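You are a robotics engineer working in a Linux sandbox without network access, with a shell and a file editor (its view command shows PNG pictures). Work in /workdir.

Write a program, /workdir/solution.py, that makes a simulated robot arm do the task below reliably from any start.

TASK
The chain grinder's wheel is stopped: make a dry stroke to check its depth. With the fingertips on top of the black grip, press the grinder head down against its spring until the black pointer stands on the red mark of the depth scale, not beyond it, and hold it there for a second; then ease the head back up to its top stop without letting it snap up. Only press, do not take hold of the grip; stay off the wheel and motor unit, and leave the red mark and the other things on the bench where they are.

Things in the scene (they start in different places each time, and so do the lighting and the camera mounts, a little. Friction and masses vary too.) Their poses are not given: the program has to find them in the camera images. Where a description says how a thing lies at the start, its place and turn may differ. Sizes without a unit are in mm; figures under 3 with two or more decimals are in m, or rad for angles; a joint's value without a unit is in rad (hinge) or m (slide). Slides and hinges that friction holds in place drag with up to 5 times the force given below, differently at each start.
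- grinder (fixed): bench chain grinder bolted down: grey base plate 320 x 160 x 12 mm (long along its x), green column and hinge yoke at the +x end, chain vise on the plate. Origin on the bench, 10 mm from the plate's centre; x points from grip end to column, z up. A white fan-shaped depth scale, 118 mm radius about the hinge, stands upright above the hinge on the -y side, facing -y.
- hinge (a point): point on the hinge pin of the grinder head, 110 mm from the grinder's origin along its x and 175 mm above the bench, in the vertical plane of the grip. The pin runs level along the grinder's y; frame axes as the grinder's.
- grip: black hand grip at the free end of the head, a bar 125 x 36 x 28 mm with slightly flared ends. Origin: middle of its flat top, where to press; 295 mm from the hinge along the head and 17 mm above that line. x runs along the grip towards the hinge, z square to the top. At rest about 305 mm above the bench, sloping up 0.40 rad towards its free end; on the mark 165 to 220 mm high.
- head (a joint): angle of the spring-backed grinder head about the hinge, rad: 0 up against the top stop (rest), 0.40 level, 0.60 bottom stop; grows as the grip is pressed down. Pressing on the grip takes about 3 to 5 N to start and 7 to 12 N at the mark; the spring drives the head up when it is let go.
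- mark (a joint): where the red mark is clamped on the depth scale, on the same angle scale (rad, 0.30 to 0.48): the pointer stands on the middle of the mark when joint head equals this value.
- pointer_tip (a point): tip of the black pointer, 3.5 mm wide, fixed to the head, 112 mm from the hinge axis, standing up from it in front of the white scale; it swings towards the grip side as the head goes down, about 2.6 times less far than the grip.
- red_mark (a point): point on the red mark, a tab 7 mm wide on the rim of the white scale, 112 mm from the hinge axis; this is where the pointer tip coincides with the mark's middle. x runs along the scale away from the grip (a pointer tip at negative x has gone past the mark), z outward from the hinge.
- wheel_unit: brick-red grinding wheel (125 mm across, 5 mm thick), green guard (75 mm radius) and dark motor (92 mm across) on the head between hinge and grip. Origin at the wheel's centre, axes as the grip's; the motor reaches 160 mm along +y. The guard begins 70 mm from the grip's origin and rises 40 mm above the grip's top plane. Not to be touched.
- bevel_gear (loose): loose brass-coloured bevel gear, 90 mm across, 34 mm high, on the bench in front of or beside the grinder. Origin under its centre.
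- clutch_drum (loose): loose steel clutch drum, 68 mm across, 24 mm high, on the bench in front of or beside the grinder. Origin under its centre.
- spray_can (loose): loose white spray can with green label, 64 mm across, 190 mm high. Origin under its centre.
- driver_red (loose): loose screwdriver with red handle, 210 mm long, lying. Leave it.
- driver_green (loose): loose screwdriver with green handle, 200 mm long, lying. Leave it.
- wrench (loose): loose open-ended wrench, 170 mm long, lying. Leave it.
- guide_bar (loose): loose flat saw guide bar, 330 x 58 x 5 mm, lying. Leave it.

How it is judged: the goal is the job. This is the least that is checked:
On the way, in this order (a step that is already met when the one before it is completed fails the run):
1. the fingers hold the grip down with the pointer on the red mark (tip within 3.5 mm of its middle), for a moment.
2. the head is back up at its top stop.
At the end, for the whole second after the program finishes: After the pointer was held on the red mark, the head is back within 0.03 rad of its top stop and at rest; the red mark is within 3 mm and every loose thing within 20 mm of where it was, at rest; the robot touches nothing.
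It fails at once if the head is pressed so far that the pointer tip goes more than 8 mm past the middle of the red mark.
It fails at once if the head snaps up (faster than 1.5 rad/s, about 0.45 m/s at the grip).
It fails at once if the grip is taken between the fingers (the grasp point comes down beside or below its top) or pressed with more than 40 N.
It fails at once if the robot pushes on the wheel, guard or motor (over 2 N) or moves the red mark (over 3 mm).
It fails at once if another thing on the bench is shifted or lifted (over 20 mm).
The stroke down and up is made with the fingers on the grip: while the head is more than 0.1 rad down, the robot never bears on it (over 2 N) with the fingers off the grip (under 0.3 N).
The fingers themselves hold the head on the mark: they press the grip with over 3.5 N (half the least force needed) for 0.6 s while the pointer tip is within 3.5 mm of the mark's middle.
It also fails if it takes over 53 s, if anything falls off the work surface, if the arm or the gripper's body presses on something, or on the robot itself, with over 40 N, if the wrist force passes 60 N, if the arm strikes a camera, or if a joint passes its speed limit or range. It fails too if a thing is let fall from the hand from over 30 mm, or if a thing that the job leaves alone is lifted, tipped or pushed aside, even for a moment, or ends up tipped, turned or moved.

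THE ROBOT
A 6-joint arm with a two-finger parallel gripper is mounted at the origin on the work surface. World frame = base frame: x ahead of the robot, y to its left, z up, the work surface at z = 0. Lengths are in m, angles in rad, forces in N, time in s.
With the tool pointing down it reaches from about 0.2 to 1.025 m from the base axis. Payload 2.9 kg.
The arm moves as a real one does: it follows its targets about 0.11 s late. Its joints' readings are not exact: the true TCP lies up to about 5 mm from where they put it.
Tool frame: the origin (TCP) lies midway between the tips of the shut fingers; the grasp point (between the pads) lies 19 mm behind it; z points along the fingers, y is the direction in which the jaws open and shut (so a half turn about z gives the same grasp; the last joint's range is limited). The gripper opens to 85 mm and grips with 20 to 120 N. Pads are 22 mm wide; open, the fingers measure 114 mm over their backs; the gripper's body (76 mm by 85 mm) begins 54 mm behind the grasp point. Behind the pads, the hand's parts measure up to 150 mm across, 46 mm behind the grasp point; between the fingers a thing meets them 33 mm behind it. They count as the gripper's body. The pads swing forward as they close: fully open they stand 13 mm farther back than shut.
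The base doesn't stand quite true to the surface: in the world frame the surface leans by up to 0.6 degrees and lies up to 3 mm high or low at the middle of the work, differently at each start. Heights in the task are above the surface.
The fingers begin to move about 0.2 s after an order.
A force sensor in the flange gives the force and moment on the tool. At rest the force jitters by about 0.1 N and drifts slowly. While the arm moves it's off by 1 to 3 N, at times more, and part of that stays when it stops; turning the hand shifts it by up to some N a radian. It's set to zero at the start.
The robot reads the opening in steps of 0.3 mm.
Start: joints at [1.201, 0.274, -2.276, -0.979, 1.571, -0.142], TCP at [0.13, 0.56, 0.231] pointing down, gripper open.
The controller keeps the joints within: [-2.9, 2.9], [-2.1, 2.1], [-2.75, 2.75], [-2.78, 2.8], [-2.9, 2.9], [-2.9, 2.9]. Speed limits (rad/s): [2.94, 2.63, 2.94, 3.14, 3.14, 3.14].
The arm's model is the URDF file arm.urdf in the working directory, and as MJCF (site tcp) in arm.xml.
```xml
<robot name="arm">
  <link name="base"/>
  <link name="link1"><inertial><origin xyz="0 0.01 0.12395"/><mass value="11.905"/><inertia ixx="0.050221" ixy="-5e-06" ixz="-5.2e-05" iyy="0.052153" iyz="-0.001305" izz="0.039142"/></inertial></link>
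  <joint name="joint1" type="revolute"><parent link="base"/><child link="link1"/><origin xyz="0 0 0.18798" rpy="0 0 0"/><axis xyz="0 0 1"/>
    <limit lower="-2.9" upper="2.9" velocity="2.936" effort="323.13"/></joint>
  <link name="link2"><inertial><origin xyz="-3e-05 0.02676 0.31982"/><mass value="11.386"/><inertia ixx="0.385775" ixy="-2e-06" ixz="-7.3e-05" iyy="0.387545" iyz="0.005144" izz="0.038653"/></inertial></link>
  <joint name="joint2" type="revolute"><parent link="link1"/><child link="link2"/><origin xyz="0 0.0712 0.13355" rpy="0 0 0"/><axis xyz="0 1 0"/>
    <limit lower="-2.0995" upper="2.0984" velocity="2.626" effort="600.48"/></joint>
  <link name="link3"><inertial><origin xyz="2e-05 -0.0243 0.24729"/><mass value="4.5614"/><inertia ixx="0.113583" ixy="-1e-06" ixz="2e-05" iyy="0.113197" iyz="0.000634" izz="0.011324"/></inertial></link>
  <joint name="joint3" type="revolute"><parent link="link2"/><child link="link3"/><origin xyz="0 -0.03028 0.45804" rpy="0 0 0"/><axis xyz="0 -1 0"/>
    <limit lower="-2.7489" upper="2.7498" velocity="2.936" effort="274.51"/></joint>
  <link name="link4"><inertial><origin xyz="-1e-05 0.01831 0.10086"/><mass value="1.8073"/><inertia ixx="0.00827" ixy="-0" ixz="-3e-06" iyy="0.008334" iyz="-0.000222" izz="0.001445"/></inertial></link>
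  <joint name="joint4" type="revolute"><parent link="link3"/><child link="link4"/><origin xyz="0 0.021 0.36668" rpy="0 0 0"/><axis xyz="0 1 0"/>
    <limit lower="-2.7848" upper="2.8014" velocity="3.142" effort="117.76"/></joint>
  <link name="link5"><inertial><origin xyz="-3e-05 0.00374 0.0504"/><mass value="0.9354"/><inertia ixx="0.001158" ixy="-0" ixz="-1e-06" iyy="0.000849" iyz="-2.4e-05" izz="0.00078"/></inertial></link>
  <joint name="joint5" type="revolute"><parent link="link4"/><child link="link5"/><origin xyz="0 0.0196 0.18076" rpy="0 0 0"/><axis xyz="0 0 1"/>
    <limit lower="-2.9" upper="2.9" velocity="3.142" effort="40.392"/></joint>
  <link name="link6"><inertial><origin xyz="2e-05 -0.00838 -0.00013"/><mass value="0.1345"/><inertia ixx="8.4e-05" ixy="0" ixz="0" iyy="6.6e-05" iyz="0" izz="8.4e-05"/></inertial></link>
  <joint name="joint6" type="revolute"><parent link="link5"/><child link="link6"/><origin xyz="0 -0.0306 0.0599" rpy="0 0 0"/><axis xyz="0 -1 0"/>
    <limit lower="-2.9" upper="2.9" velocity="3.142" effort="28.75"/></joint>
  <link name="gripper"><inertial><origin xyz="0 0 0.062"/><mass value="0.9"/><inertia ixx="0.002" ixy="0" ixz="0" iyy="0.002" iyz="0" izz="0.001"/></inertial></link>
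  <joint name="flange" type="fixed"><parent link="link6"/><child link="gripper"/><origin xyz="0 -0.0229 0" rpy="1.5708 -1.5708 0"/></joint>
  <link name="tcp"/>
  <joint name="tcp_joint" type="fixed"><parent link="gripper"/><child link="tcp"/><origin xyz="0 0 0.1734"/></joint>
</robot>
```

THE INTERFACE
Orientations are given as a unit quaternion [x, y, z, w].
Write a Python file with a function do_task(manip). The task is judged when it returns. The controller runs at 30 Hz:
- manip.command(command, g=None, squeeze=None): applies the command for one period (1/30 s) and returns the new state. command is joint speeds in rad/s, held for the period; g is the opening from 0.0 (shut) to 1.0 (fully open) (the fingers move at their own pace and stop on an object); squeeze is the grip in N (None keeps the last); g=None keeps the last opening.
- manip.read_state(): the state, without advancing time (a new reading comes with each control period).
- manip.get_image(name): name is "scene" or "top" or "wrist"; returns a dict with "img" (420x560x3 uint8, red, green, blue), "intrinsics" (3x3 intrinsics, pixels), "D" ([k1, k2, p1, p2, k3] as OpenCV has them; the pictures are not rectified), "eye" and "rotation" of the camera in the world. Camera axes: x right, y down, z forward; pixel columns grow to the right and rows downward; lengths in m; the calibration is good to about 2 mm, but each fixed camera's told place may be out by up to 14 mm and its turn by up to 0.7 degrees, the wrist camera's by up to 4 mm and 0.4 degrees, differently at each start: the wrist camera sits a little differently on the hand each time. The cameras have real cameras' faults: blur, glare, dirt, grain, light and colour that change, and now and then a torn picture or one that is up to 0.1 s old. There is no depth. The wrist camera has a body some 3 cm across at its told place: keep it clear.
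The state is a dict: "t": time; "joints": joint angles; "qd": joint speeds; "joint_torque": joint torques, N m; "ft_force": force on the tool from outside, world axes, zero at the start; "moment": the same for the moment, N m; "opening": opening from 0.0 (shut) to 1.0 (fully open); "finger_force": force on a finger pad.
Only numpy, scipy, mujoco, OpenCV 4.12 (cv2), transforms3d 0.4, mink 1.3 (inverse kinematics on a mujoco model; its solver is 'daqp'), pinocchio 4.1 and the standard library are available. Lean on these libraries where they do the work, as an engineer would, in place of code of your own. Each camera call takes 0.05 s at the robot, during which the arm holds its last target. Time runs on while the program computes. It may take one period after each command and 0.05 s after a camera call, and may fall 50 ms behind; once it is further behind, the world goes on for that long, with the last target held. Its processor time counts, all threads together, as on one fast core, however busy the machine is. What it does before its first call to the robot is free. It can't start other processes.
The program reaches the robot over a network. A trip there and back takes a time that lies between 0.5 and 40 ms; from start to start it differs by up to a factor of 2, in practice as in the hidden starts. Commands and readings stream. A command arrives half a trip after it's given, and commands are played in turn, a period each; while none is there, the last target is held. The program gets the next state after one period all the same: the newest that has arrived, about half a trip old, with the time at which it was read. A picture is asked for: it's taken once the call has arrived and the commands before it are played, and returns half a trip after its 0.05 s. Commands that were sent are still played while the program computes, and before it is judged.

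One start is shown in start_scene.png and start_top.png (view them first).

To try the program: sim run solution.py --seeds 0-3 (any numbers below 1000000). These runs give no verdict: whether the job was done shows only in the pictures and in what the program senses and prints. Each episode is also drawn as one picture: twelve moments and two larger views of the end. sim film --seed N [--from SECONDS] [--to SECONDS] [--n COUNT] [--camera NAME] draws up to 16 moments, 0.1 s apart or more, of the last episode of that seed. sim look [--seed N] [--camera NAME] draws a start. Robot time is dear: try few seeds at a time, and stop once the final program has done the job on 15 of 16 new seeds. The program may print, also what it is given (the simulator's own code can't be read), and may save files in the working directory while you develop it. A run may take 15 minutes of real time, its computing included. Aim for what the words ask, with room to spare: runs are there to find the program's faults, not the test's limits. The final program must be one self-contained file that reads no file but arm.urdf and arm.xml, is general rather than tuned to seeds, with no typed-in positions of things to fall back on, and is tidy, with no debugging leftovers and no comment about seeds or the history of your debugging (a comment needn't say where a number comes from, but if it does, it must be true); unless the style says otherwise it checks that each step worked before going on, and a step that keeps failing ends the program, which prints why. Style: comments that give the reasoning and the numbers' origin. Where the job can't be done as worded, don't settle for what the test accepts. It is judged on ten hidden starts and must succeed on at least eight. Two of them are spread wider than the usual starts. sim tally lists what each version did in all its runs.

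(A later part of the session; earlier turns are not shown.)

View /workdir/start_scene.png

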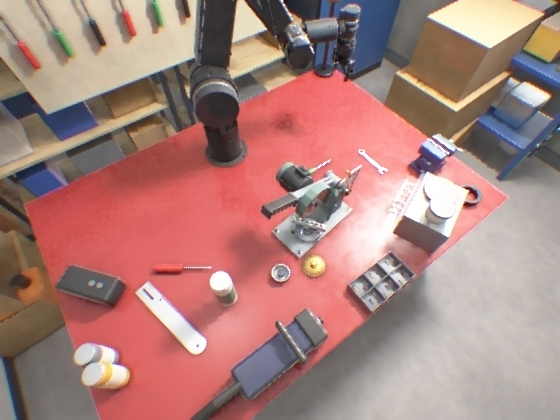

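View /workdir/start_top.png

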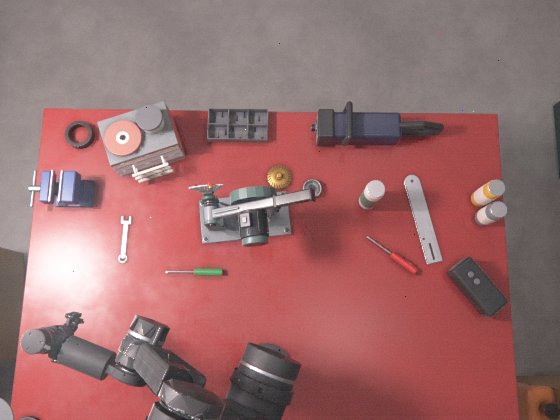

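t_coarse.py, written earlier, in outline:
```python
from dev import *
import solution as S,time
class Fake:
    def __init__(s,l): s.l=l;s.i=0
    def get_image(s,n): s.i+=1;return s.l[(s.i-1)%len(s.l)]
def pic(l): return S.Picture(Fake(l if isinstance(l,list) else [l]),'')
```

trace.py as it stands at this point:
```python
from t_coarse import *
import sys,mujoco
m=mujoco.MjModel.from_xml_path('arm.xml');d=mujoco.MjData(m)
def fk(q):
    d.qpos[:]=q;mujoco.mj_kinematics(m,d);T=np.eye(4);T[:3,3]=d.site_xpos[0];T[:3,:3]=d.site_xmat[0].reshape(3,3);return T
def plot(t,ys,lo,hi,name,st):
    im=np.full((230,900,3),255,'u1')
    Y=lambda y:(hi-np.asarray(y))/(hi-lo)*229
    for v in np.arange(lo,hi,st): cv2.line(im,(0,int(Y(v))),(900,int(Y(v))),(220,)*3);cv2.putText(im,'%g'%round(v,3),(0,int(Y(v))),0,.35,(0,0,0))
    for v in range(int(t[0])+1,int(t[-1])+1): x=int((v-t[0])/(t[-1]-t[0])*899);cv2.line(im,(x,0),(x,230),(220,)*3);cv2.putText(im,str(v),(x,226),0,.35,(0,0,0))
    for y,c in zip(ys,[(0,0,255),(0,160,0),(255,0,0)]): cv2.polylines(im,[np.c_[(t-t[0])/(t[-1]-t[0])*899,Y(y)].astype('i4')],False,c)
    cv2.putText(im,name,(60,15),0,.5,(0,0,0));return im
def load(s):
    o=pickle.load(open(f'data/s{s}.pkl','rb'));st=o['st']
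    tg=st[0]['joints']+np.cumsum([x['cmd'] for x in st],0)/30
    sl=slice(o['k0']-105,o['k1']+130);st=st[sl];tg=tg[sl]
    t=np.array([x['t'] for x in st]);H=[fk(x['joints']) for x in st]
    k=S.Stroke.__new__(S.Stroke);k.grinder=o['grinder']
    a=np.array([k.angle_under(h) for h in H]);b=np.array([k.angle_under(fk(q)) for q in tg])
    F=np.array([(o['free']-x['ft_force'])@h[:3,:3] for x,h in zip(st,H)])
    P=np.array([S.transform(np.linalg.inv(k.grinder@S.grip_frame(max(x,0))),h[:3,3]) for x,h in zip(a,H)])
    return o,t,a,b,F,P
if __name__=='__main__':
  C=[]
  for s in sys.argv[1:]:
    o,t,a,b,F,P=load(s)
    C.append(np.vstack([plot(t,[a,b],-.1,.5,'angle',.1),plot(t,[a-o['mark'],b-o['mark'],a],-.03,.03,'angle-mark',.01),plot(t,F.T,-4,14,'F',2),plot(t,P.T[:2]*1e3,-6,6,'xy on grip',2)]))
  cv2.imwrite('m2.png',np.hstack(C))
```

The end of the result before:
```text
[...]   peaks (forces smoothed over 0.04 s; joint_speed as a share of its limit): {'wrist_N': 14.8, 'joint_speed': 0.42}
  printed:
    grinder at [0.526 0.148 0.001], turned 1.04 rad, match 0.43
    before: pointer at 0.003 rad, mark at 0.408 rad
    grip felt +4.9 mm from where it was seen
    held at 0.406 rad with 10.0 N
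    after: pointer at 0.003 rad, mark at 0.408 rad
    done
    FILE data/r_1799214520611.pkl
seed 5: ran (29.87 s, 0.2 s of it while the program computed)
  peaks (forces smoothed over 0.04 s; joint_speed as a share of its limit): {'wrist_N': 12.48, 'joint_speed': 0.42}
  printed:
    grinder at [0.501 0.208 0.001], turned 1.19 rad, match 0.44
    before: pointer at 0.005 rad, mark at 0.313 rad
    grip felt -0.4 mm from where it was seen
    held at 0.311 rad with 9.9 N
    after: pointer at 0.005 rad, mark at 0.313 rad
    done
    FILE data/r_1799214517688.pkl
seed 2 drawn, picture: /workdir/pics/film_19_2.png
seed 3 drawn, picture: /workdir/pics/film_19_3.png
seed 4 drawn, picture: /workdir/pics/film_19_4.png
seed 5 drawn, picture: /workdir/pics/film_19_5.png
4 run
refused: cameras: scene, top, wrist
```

```bash
cd /workdir; cat > verify.py <<'E'
from t_coarse import *
import sys
def rect(p,pose,y,k=2.5,norm=True):
    X,Z=np.meshgrid(np.arange(.04,.17,.001/k),np.arange(.315,.205,-.001/k))
    im=cv2.remap(p.rgb,p.project(S.transform(pose,np.stack([X,X*0+y,Z],-1))),None,cv2.INTER_CUBIC)
    lo,hi=np.percentile(im[70:200,100:230],[0,99]);return np.ascontiguousarray(np.clip((im-lo)/(hi-lo)*200+20,0,255).astype('u1')[...,::-1])
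def ln(im,a,r0,r1,c,k=2.5):
    P=S.scale_point(a,np.array([r0,r1]));cv2.polylines(im,[(np.c_[P[:,0]-.04,.315-P[:,2]]*1000*k*16).astype('i4')],False,c,1,cv2.LINE_AA,4)
def mean(l): p=pic(l);p.rgb=cv2.undistort(np.median([x['img'] for x in l],0).astype('f4'),p.intrinsics,l[0]['D']);return p
cap={}
sa=S.stripe_angle
def spy(p,l,pose,*a): cap['pose']=pose;return sa(p,l,pose,*a)
S.stripe_angle=spy
R=[]
for s in sys.argv[1:]:
    o=pickle.load(open(f'data/s{s}.pkl','rb'))
    if 'down' not in o: print(s,'no hold');continue
    g=o['grinder'];row=[]
    p=pic(o['im'][13:16])
    try:
        r=S.read_scale(p,g);im=rect(p,cap['pose'],S.MARK_Y)
        for a in S.TICKS: ln(im,a,.076,.083,(255,0,0))
        ln(im,r[1],.104,.125,(0,255,0));ln(im,r[0],.112,.125,(0,255,0))
    except S.StepFailed as e: im=rect(p,g,S.MARK_Y)
    cv2.putText(im,s,(5,20),0,.7,(0,255,255),2);row.append(im)
    up,dn=mean(o['up']['scene']),mean(o['down']['scene'])
    gs,sc=S.fit_edges(up,g,np.vstack([S.PLATE_EDGES,S.FAN_EDGES]),(.035,.035,0,0),(.003,.003,0,0))
    for q in(up,dn): im=rect(q,gs,S.POINTER_Y);row.append(im)
    # turn of the head between the two pictures: register the grip's and the arm's side faces
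    X,Z=np.meshgrid(np.arange(-.07,.06,.001),np.arange(-.034,.03,.001));L=np.stack([X,X*0-.018,Z],-1)
    L[...,1]+=np.maximum(Z,0)*1.4;L[...,2]=np.minimum(Z,0)
    def patch(q,a):
        v=q.sample(q.redness(.6),S.transform(gs@S.grip_frame(a),L));w=q.sample(q.darkness(.6),S.transform(gs@S.grip_frame(a),L))
        return np.r_[(v-v.mean())/v.std(),(w-w.mean())/w.std()]
    ref=patch(up,o['a0']);A=np.arange(-.06,.06,.001)+o['a1'];c=[(patch(dn,a)*ref).mean() for a in A]
    print(s,'mark %.3f arm %.3f scene %.3f  tip past the mark by scene: %+.1f mm (ncc %.2f)'%(o['mark'],o['a1'],A[np.argmax(c)],(A[np.argmax(c)]-o['mark'])*112,max(c)))
    row.append(cv2.resize(zoom(pic(o['down']['wrist']).rgb.astype('u1'),190,70,260,220,1,grid=False),row[0].shape[1::-1]))
    R.append(np.hstack(row))
cv2.imwrite('m1.png',np.vstack(R))
E
python3 verify.py 1 2 3 4 5; python3 trace.py 3 4
```

View /workdir/m1.png

View /workdir/m2.png

```text
1 mark 0.357 arm 0.356 scene 0.337  tip past the mark by scene: -2.3 mm (ncc 0.63)
2 mark 0.406 arm 0.405 scene 0.391  tip past the mark by scene: -1.7 mm (ncc 0.75)
3 mark 0.450 arm 0.448 scene 0.445  tip past the mark by scene: -0.5 mm (ncc 0.55)
4 mark 0.408 arm 0.407 scene 0.398  tip past the mark by scene: -1.2 mm (ncc 0.82)
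5 mark 0.313 arm 0.311 scene 0.309  tip past the mark by scene: -0.4 mm (ncc 0.84)
```

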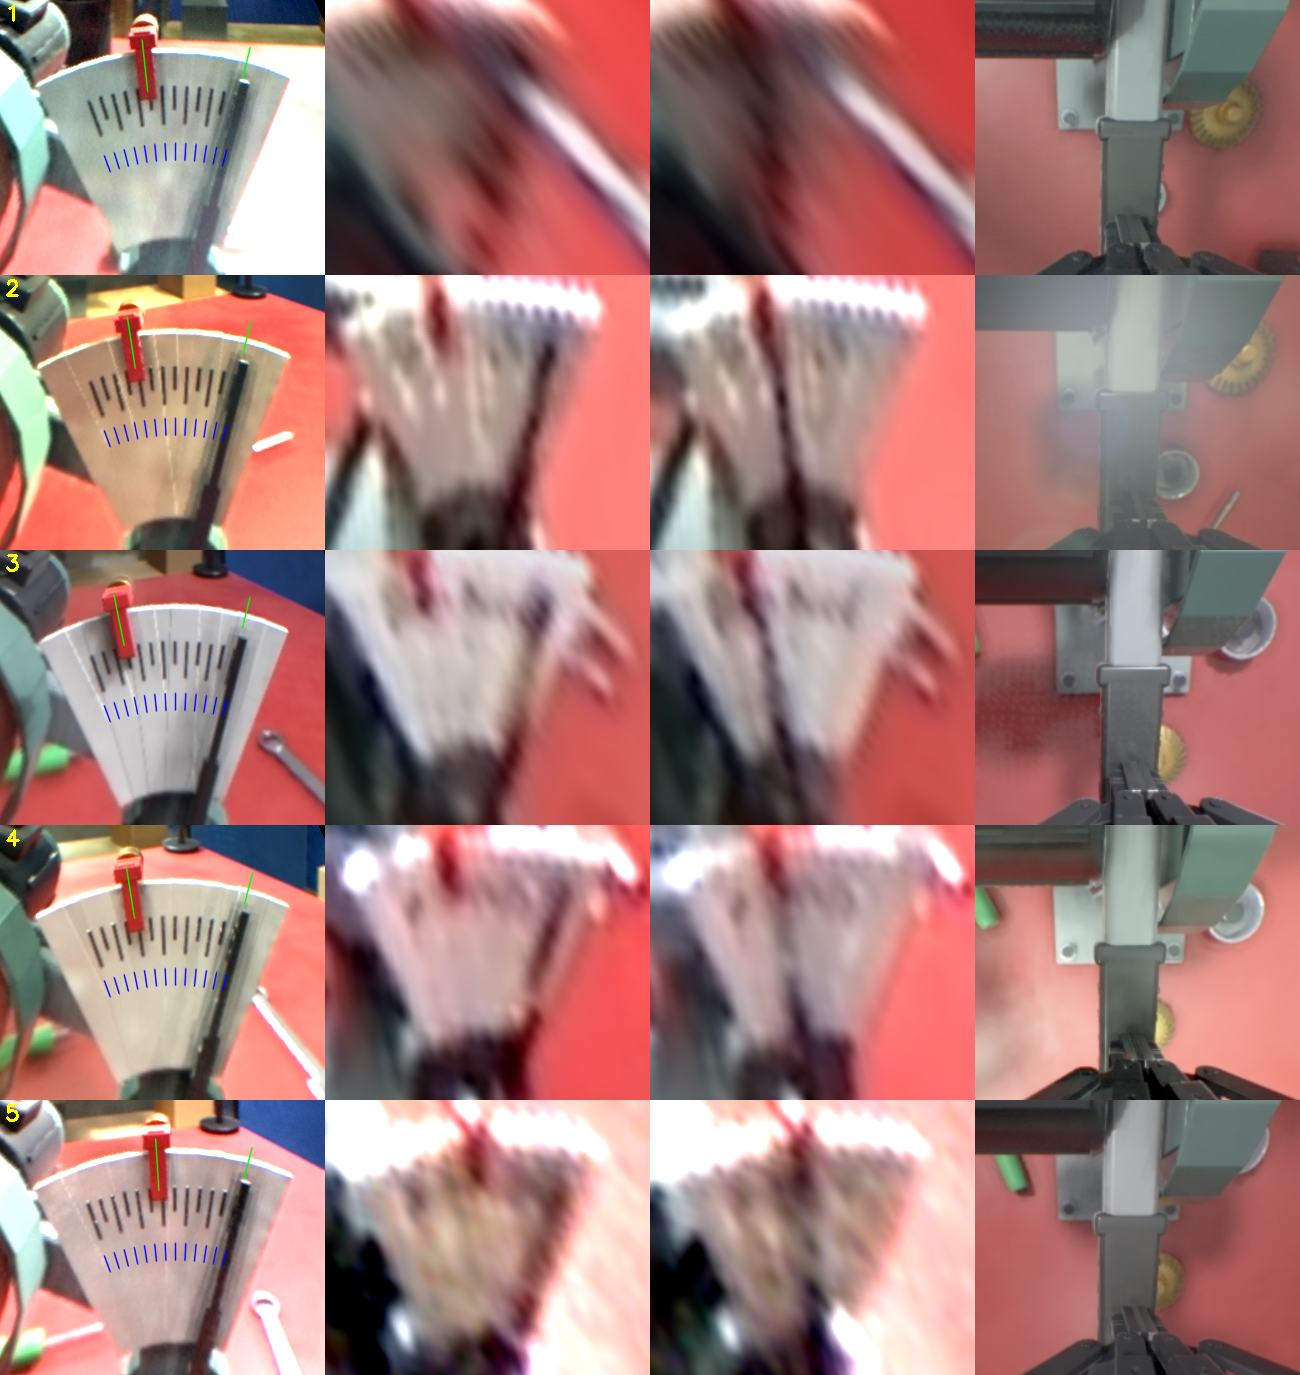

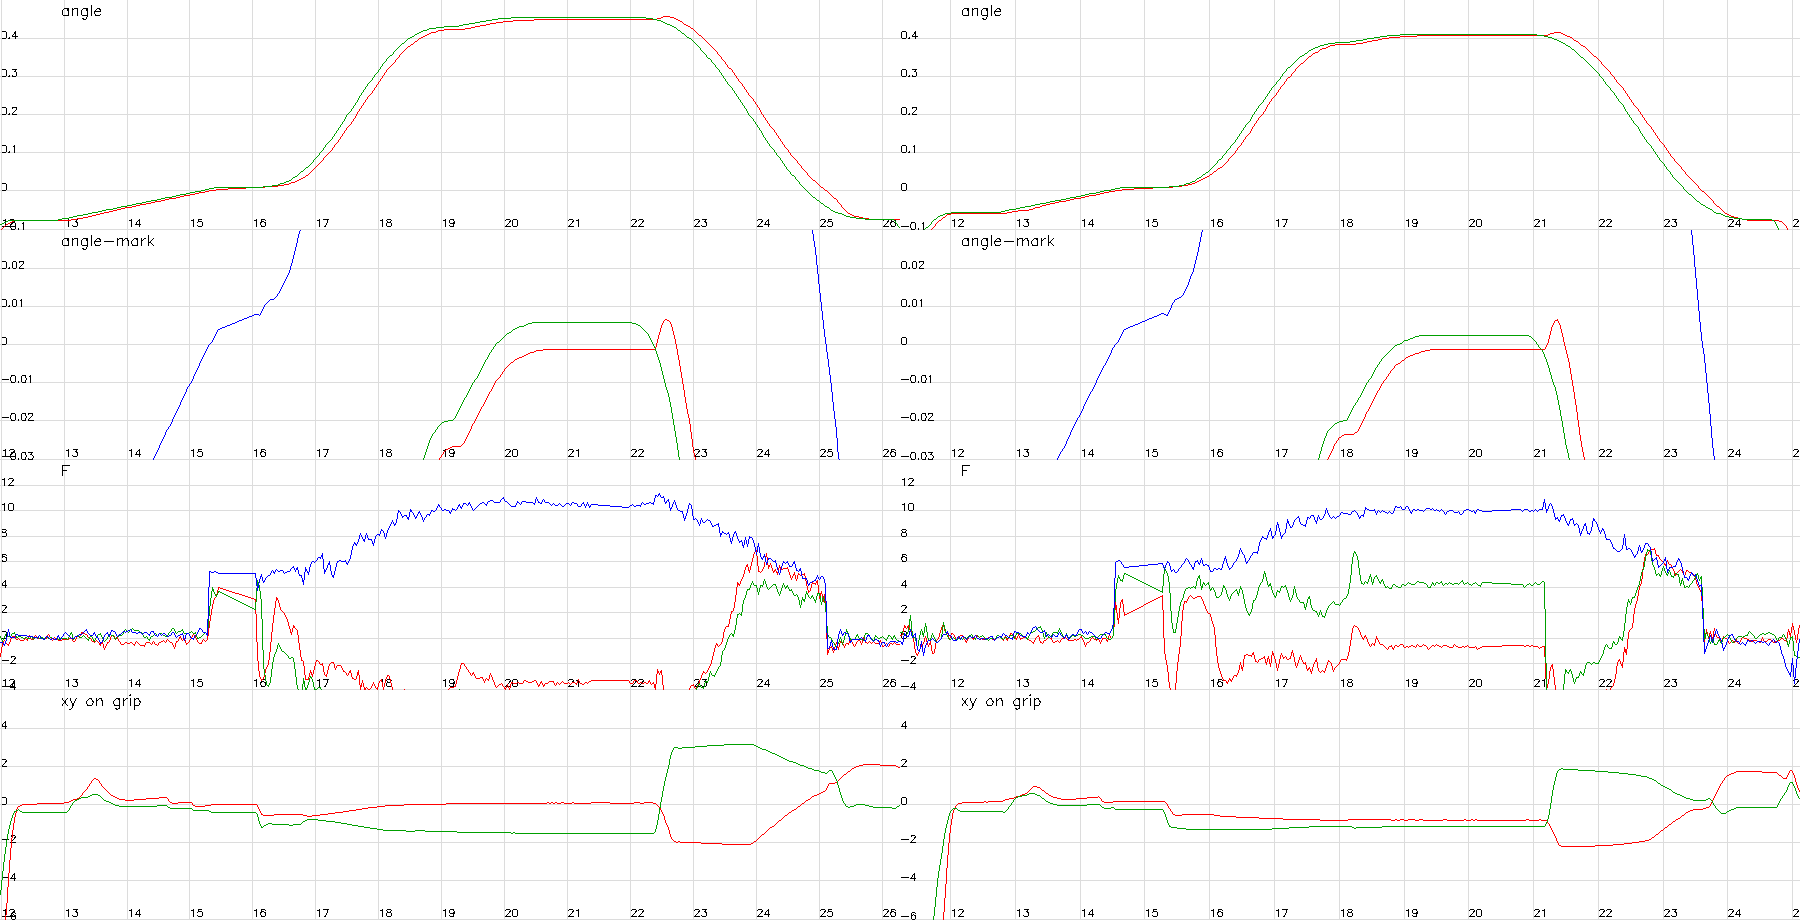

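```bash
cd /workdir; cat > verify2.py <<'E'
from t_coarse import *
import sys,importlib.util
sp=importlib.util.spec_from_file_location('tr','trace.py');tr=importlib.util.module_from_spec(sp);sp.loader.exec_module(tr)
from scipy.optimize import least_squares
def mean(l): p=pic(l);p.rgb=np.median([x['img'] for x in l],0).astype('f4');return p
for s in sys.argv[1:]:
    try: o,t,a,b,F,P=tr.load(s)
    except KeyError: print(s,'no hold');continue
    g=o['grinder'];up,dn=mean(o['up']['scene']),mean(o['down']['scene'])
    gs,sc=S.fit_edges(up,g,np.vstack([S.PLATE_EDGES,S.FAN_EDGES]),(.035,.035,0,0),(.003,.003,0,0))
    # slide across the line of sight only, so that the scale's size in the picture is kept
    v=S.transform(gs,S.HINGE)-up.eye;v/=np.linalg.norm(v);B=np.linalg.svd(v[None])[2][1:];gr=up.gradients(.8)
    d,_=S.maximise(lambda d:up.edge_score(gr,[S.frame(d@B)@gs],S.FAN_EDGES)[0],np.zeros(2),np.array([.002,.002]));gs=S.frame(d@B)@gs
    A=np.arange(-.12,.68,.002);pts=S.transform(gs,S.scale_point(A[:,None],np.linspace(.062,.092,20),S.POINTER_Y))
    D=(dn.sample(dn.darkness(.3),pts)-up.sample(up.darkness(.3),pts)).mean(1)
    def peak(c,sg):
        m=abs(A-c)<.12
        return least_squares(lambda x:x[1]*np.exp(-((A[m]-x[0])/x[2])**2)+x[3]+x[4]*(A[m]-c)-sg*D[m],[c,.2,.04,0,0]).x
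    p0,p1=peak(o['a0'],-1),peak(o['a1'],1)
    n=len(a)-130;i=n+np.argmax(F[n:,2]<2)
    print(s,'yaw %3.0f mark %.3f arm sweep %.3f scene sweep %.3f (contrast %.2f %.2f) tip past mark %+.1f mm | arm max past %+.1f mm, on mark %.1f s, max rate %.2f, liftoff %.3f, F hold %.1f, slide %.1f'%(np.degrees(np.arctan2(g[1,0],g[0,0])),o['mark'],o['a1']-o['a0'],p1[0]-p0[0],p0[1],p1[1],(p1[0]-p0[0]+o['a0']-o['mark'])*112,(a[:i].max()-o['mark'])*112,(abs(a[:n]-o['mark'])<.01).sum()/30,np.abs((a[3:i]-a[:i-3])/(t[3:i]-t[:i-3]))[105:].max(),a[i],F[n-30:n,2].mean(),np.ptp(P[105:i,:2],axis=0).max()*1e3))
E
python3 verify2.py 1 2 3 4 5
```

```text
1 yaw  95 mark 0.357 arm sweep 0.352 scene sweep 0.276 (contrast 0.19 0.23) tip past mark -8.6 mm | arm max past -0.1 mm, on mark 1.5 s, max rate 0.25, liftoff -0.002, F hold 8.5, slide 3.6
2 yaw  61 mark 0.406 arm sweep 0.401 scene sweep 0.378 (contrast 0.33 0.42) tip past mark -2.7 mm | arm max past +0.1 mm, on mark 1.5 s, max rate 0.25, liftoff -0.001, F hold 8.6, slide 3.5
3 yaw  66 mark 0.450 arm sweep 0.444 scene sweep 0.370 (contrast 0.54 0.41) tip past mark -8.5 mm | arm max past +0.7 mm, on mark 1.5 s, max rate 0.25, liftoff -0.003, F hold 10.6, slide 4.6
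4 yaw  60 mark 0.408 arm sweep 0.403 scene sweep 0.371 (contrast 0.23 0.25) tip past mark -3.7 mm | arm max past +0.7 mm, on mark 1.5 s, max rate 0.25, liftoff -0.004, F hold 10.0, slide 3.2
5 yaw  68 mark 0.313 arm sweep 0.308 scene sweep 0.280 (contrast 0.23 0.22) tip past mark -3.3 mm | arm max past +1.1 mm, on mark 1.5 s, max rate 0.25, liftoff -0.003, F hold 9.9, slide 3.6
```

```bash
cd /workdir; sim film --seed 3 --from 21 --to 21.2 --n 1 --camera scene
cat > verify3.py <<'E'
from t_coarse import *
import sys,importlib.util
sp=importlib.util.spec_from_file_location('tr','trace.py');tr=importlib.util.module_from_spec(sp);sp.loader.exec_module(tr)
from scipy.optimize import least_squares
def mean(l): p=pic(l);p.rgb=np.median([x['img'] for x in l],0).astype('f4');return p
PL=[]
for s in sys.argv[1:]:
    try: o,t,a,b,F,P=tr.load(s)
    except KeyError: print(s,'no hold');continue
    g=o['grinder'];up,dn=mean(o['up']['scene']),mean(o['down']['scene'])
    gs,sc=S.fit_edges(up,g,np.vstack([S.PLATE_EDGES,S.FAN_EDGES]),(.035,.035,0,0),(.003,.003,0,0))
    v=S.transform(gs,S.HINGE)-up.eye;v/=np.linalg.norm(v);B=np.linalg.svd(v[None])[2][1:];gr=up.gradients(.8)
    d,_=S.maximise(lambda d:up.edge_score(gr,[S.frame(d@B)@gs],S.PLATE_EDGES)[0],np.zeros(2),np.array([.002,.002]));gs=S.frame(d@B)@gs
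    A=np.arange(-.12,.68,.002)
    def prof(q,l,r0,r1,y): return q.sample(l,S.transform(gs,S.scale_point(A[:,None],np.linspace(r0,r1,20),y))).mean(1)
    G=lambda q:-np.log(q.rgb[...,1]+10)
    U,Dn=prof(up,G(up),.075,.098,S.POINTER_Y),prof(dn,G(dn),.075,.098,S.POINTER_Y);M=prof(up,G(up),.102,.112,S.MARK_Y)
    def peak(D,c):
        m=abs(A-c)<.12
        return least_squares(lambda x:x[1]*np.exp(-((A[m]-x[0])/x[2])**2)+x[3]+x[4]*(A[m]-c)-D[m],[c,.2,.04,0,0]).x[0]
    direct=(peak(Dn-U,o['mark'])-peak(M,o['mark']))*112
    PL.append(tr.plot(A*10,[U-np.median(U),Dn-np.median(Dn),M-np.median(M)],-.2,.9,s+' up(r) down(g) mark(b)',.2))
    # wrist camera against the plate: which turn of the head maps the 'up' picture onto the 'down' one
    wu,wd=pic(o['up']['wrist']),pic(o['down']['wrist'])
    E=np.vstack([S.edge((-.105,.08,.012),(-.15,.08,.012),(-.15,.058,.012)),S.edge((-.15,-.056,.012),(-.15,-.08,.012),(-.128,-.08,.012))])
    E=np.vstack([E+(E[:,1:]-E[:,:1])*u for u in(-.25,0,.25)])
    q=[(np.linalg.inv(g)@S.fit_edges(w,g,E,(.008,.008,.008,0),(.002,.002,.004,0))[0])[:3,3]*1e3 for w in(wu,wd)]
    n=len(a)-130;i=n+np.argmax(F[n:,2]<2)
    print(s,'yaw %3.0f mark %.3f | scene: tip past mark %+.1f mm | wrist: plate height shift %+.1f mm = %+.1f at tip | arm: max past %+.1f mm, on mark %.1f s, max rate %.2f, liftoff %.3f, F %.1f, slide %.1f'%(np.degrees(np.arctan2(g[1,0],g[0,0])),o['mark'],direct,(q[1]-q[0])[2],(q[1]-q[0])[2]*112/200,(a[:i].max()-o['mark'])*112,(abs(a[:n]-o['mark'])<.01).sum()/30,np.abs((a[3:i]-a[:i-3])/(t[3:i]-t[:i-3]))[105:].max(),a[i],F[n-30:n,2].mean(),np.ptp(P[105:i,:2],axis=0).max()*1e3))
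cv2.imwrite('m2.png',np.vstack(PL))
E
python3 verify3.py 1 2 3 4 5; ls -t pics | head -1
```

View /workdir/m2.png

```text
picture: /workdir/pics/part_0_3.png
1 yaw  95 mark 0.357 | scene: tip past mark -0.9 mm | wrist: plate height shift +42.3 mm = +23.7 at tip | arm: max past -0.1 mm, on mark 1.5 s, max rate 0.25, liftoff -0.002, F 8.5, slide 3.6
2 yaw  61 mark 0.406 | scene: tip past mark +24.6 mm | wrist: plate height shift -22.3 mm = -12.5 at tip | arm: max past +0.1 mm, on mark 1.5 s, max rate 0.25, liftoff -0.001, F 8.6, slide 3.5
3 yaw  66 mark 0.450 | scene: tip past mark +69.3 mm | wrist: plate height shift -27.7 mm = -15.5 at tip | arm: max past +0.7 mm, on mark 1.5 s, max rate 0.25, liftoff -0.003, F 10.6, slide 4.6
4 yaw  60 mark 0.408 | scene: tip past mark +1.2 mm | wrist: plate height shift -14.5 mm = -8.1 at tip | arm: max past +0.7 mm, on mark 1.5 s, max rate 0.25, liftoff -0.004, F 10.0, slide 3.2
5 yaw  68 mark 0.313 | scene: tip past mark +2.0 mm | wrist: plate height shift -2.3 mm = -1.3 at tip | arm: max past +1.1 mm, on mark 1.5 s, max rate 0.25, liftoff -0.003, F 9.9, slide 3.6
part_0_3.png
```

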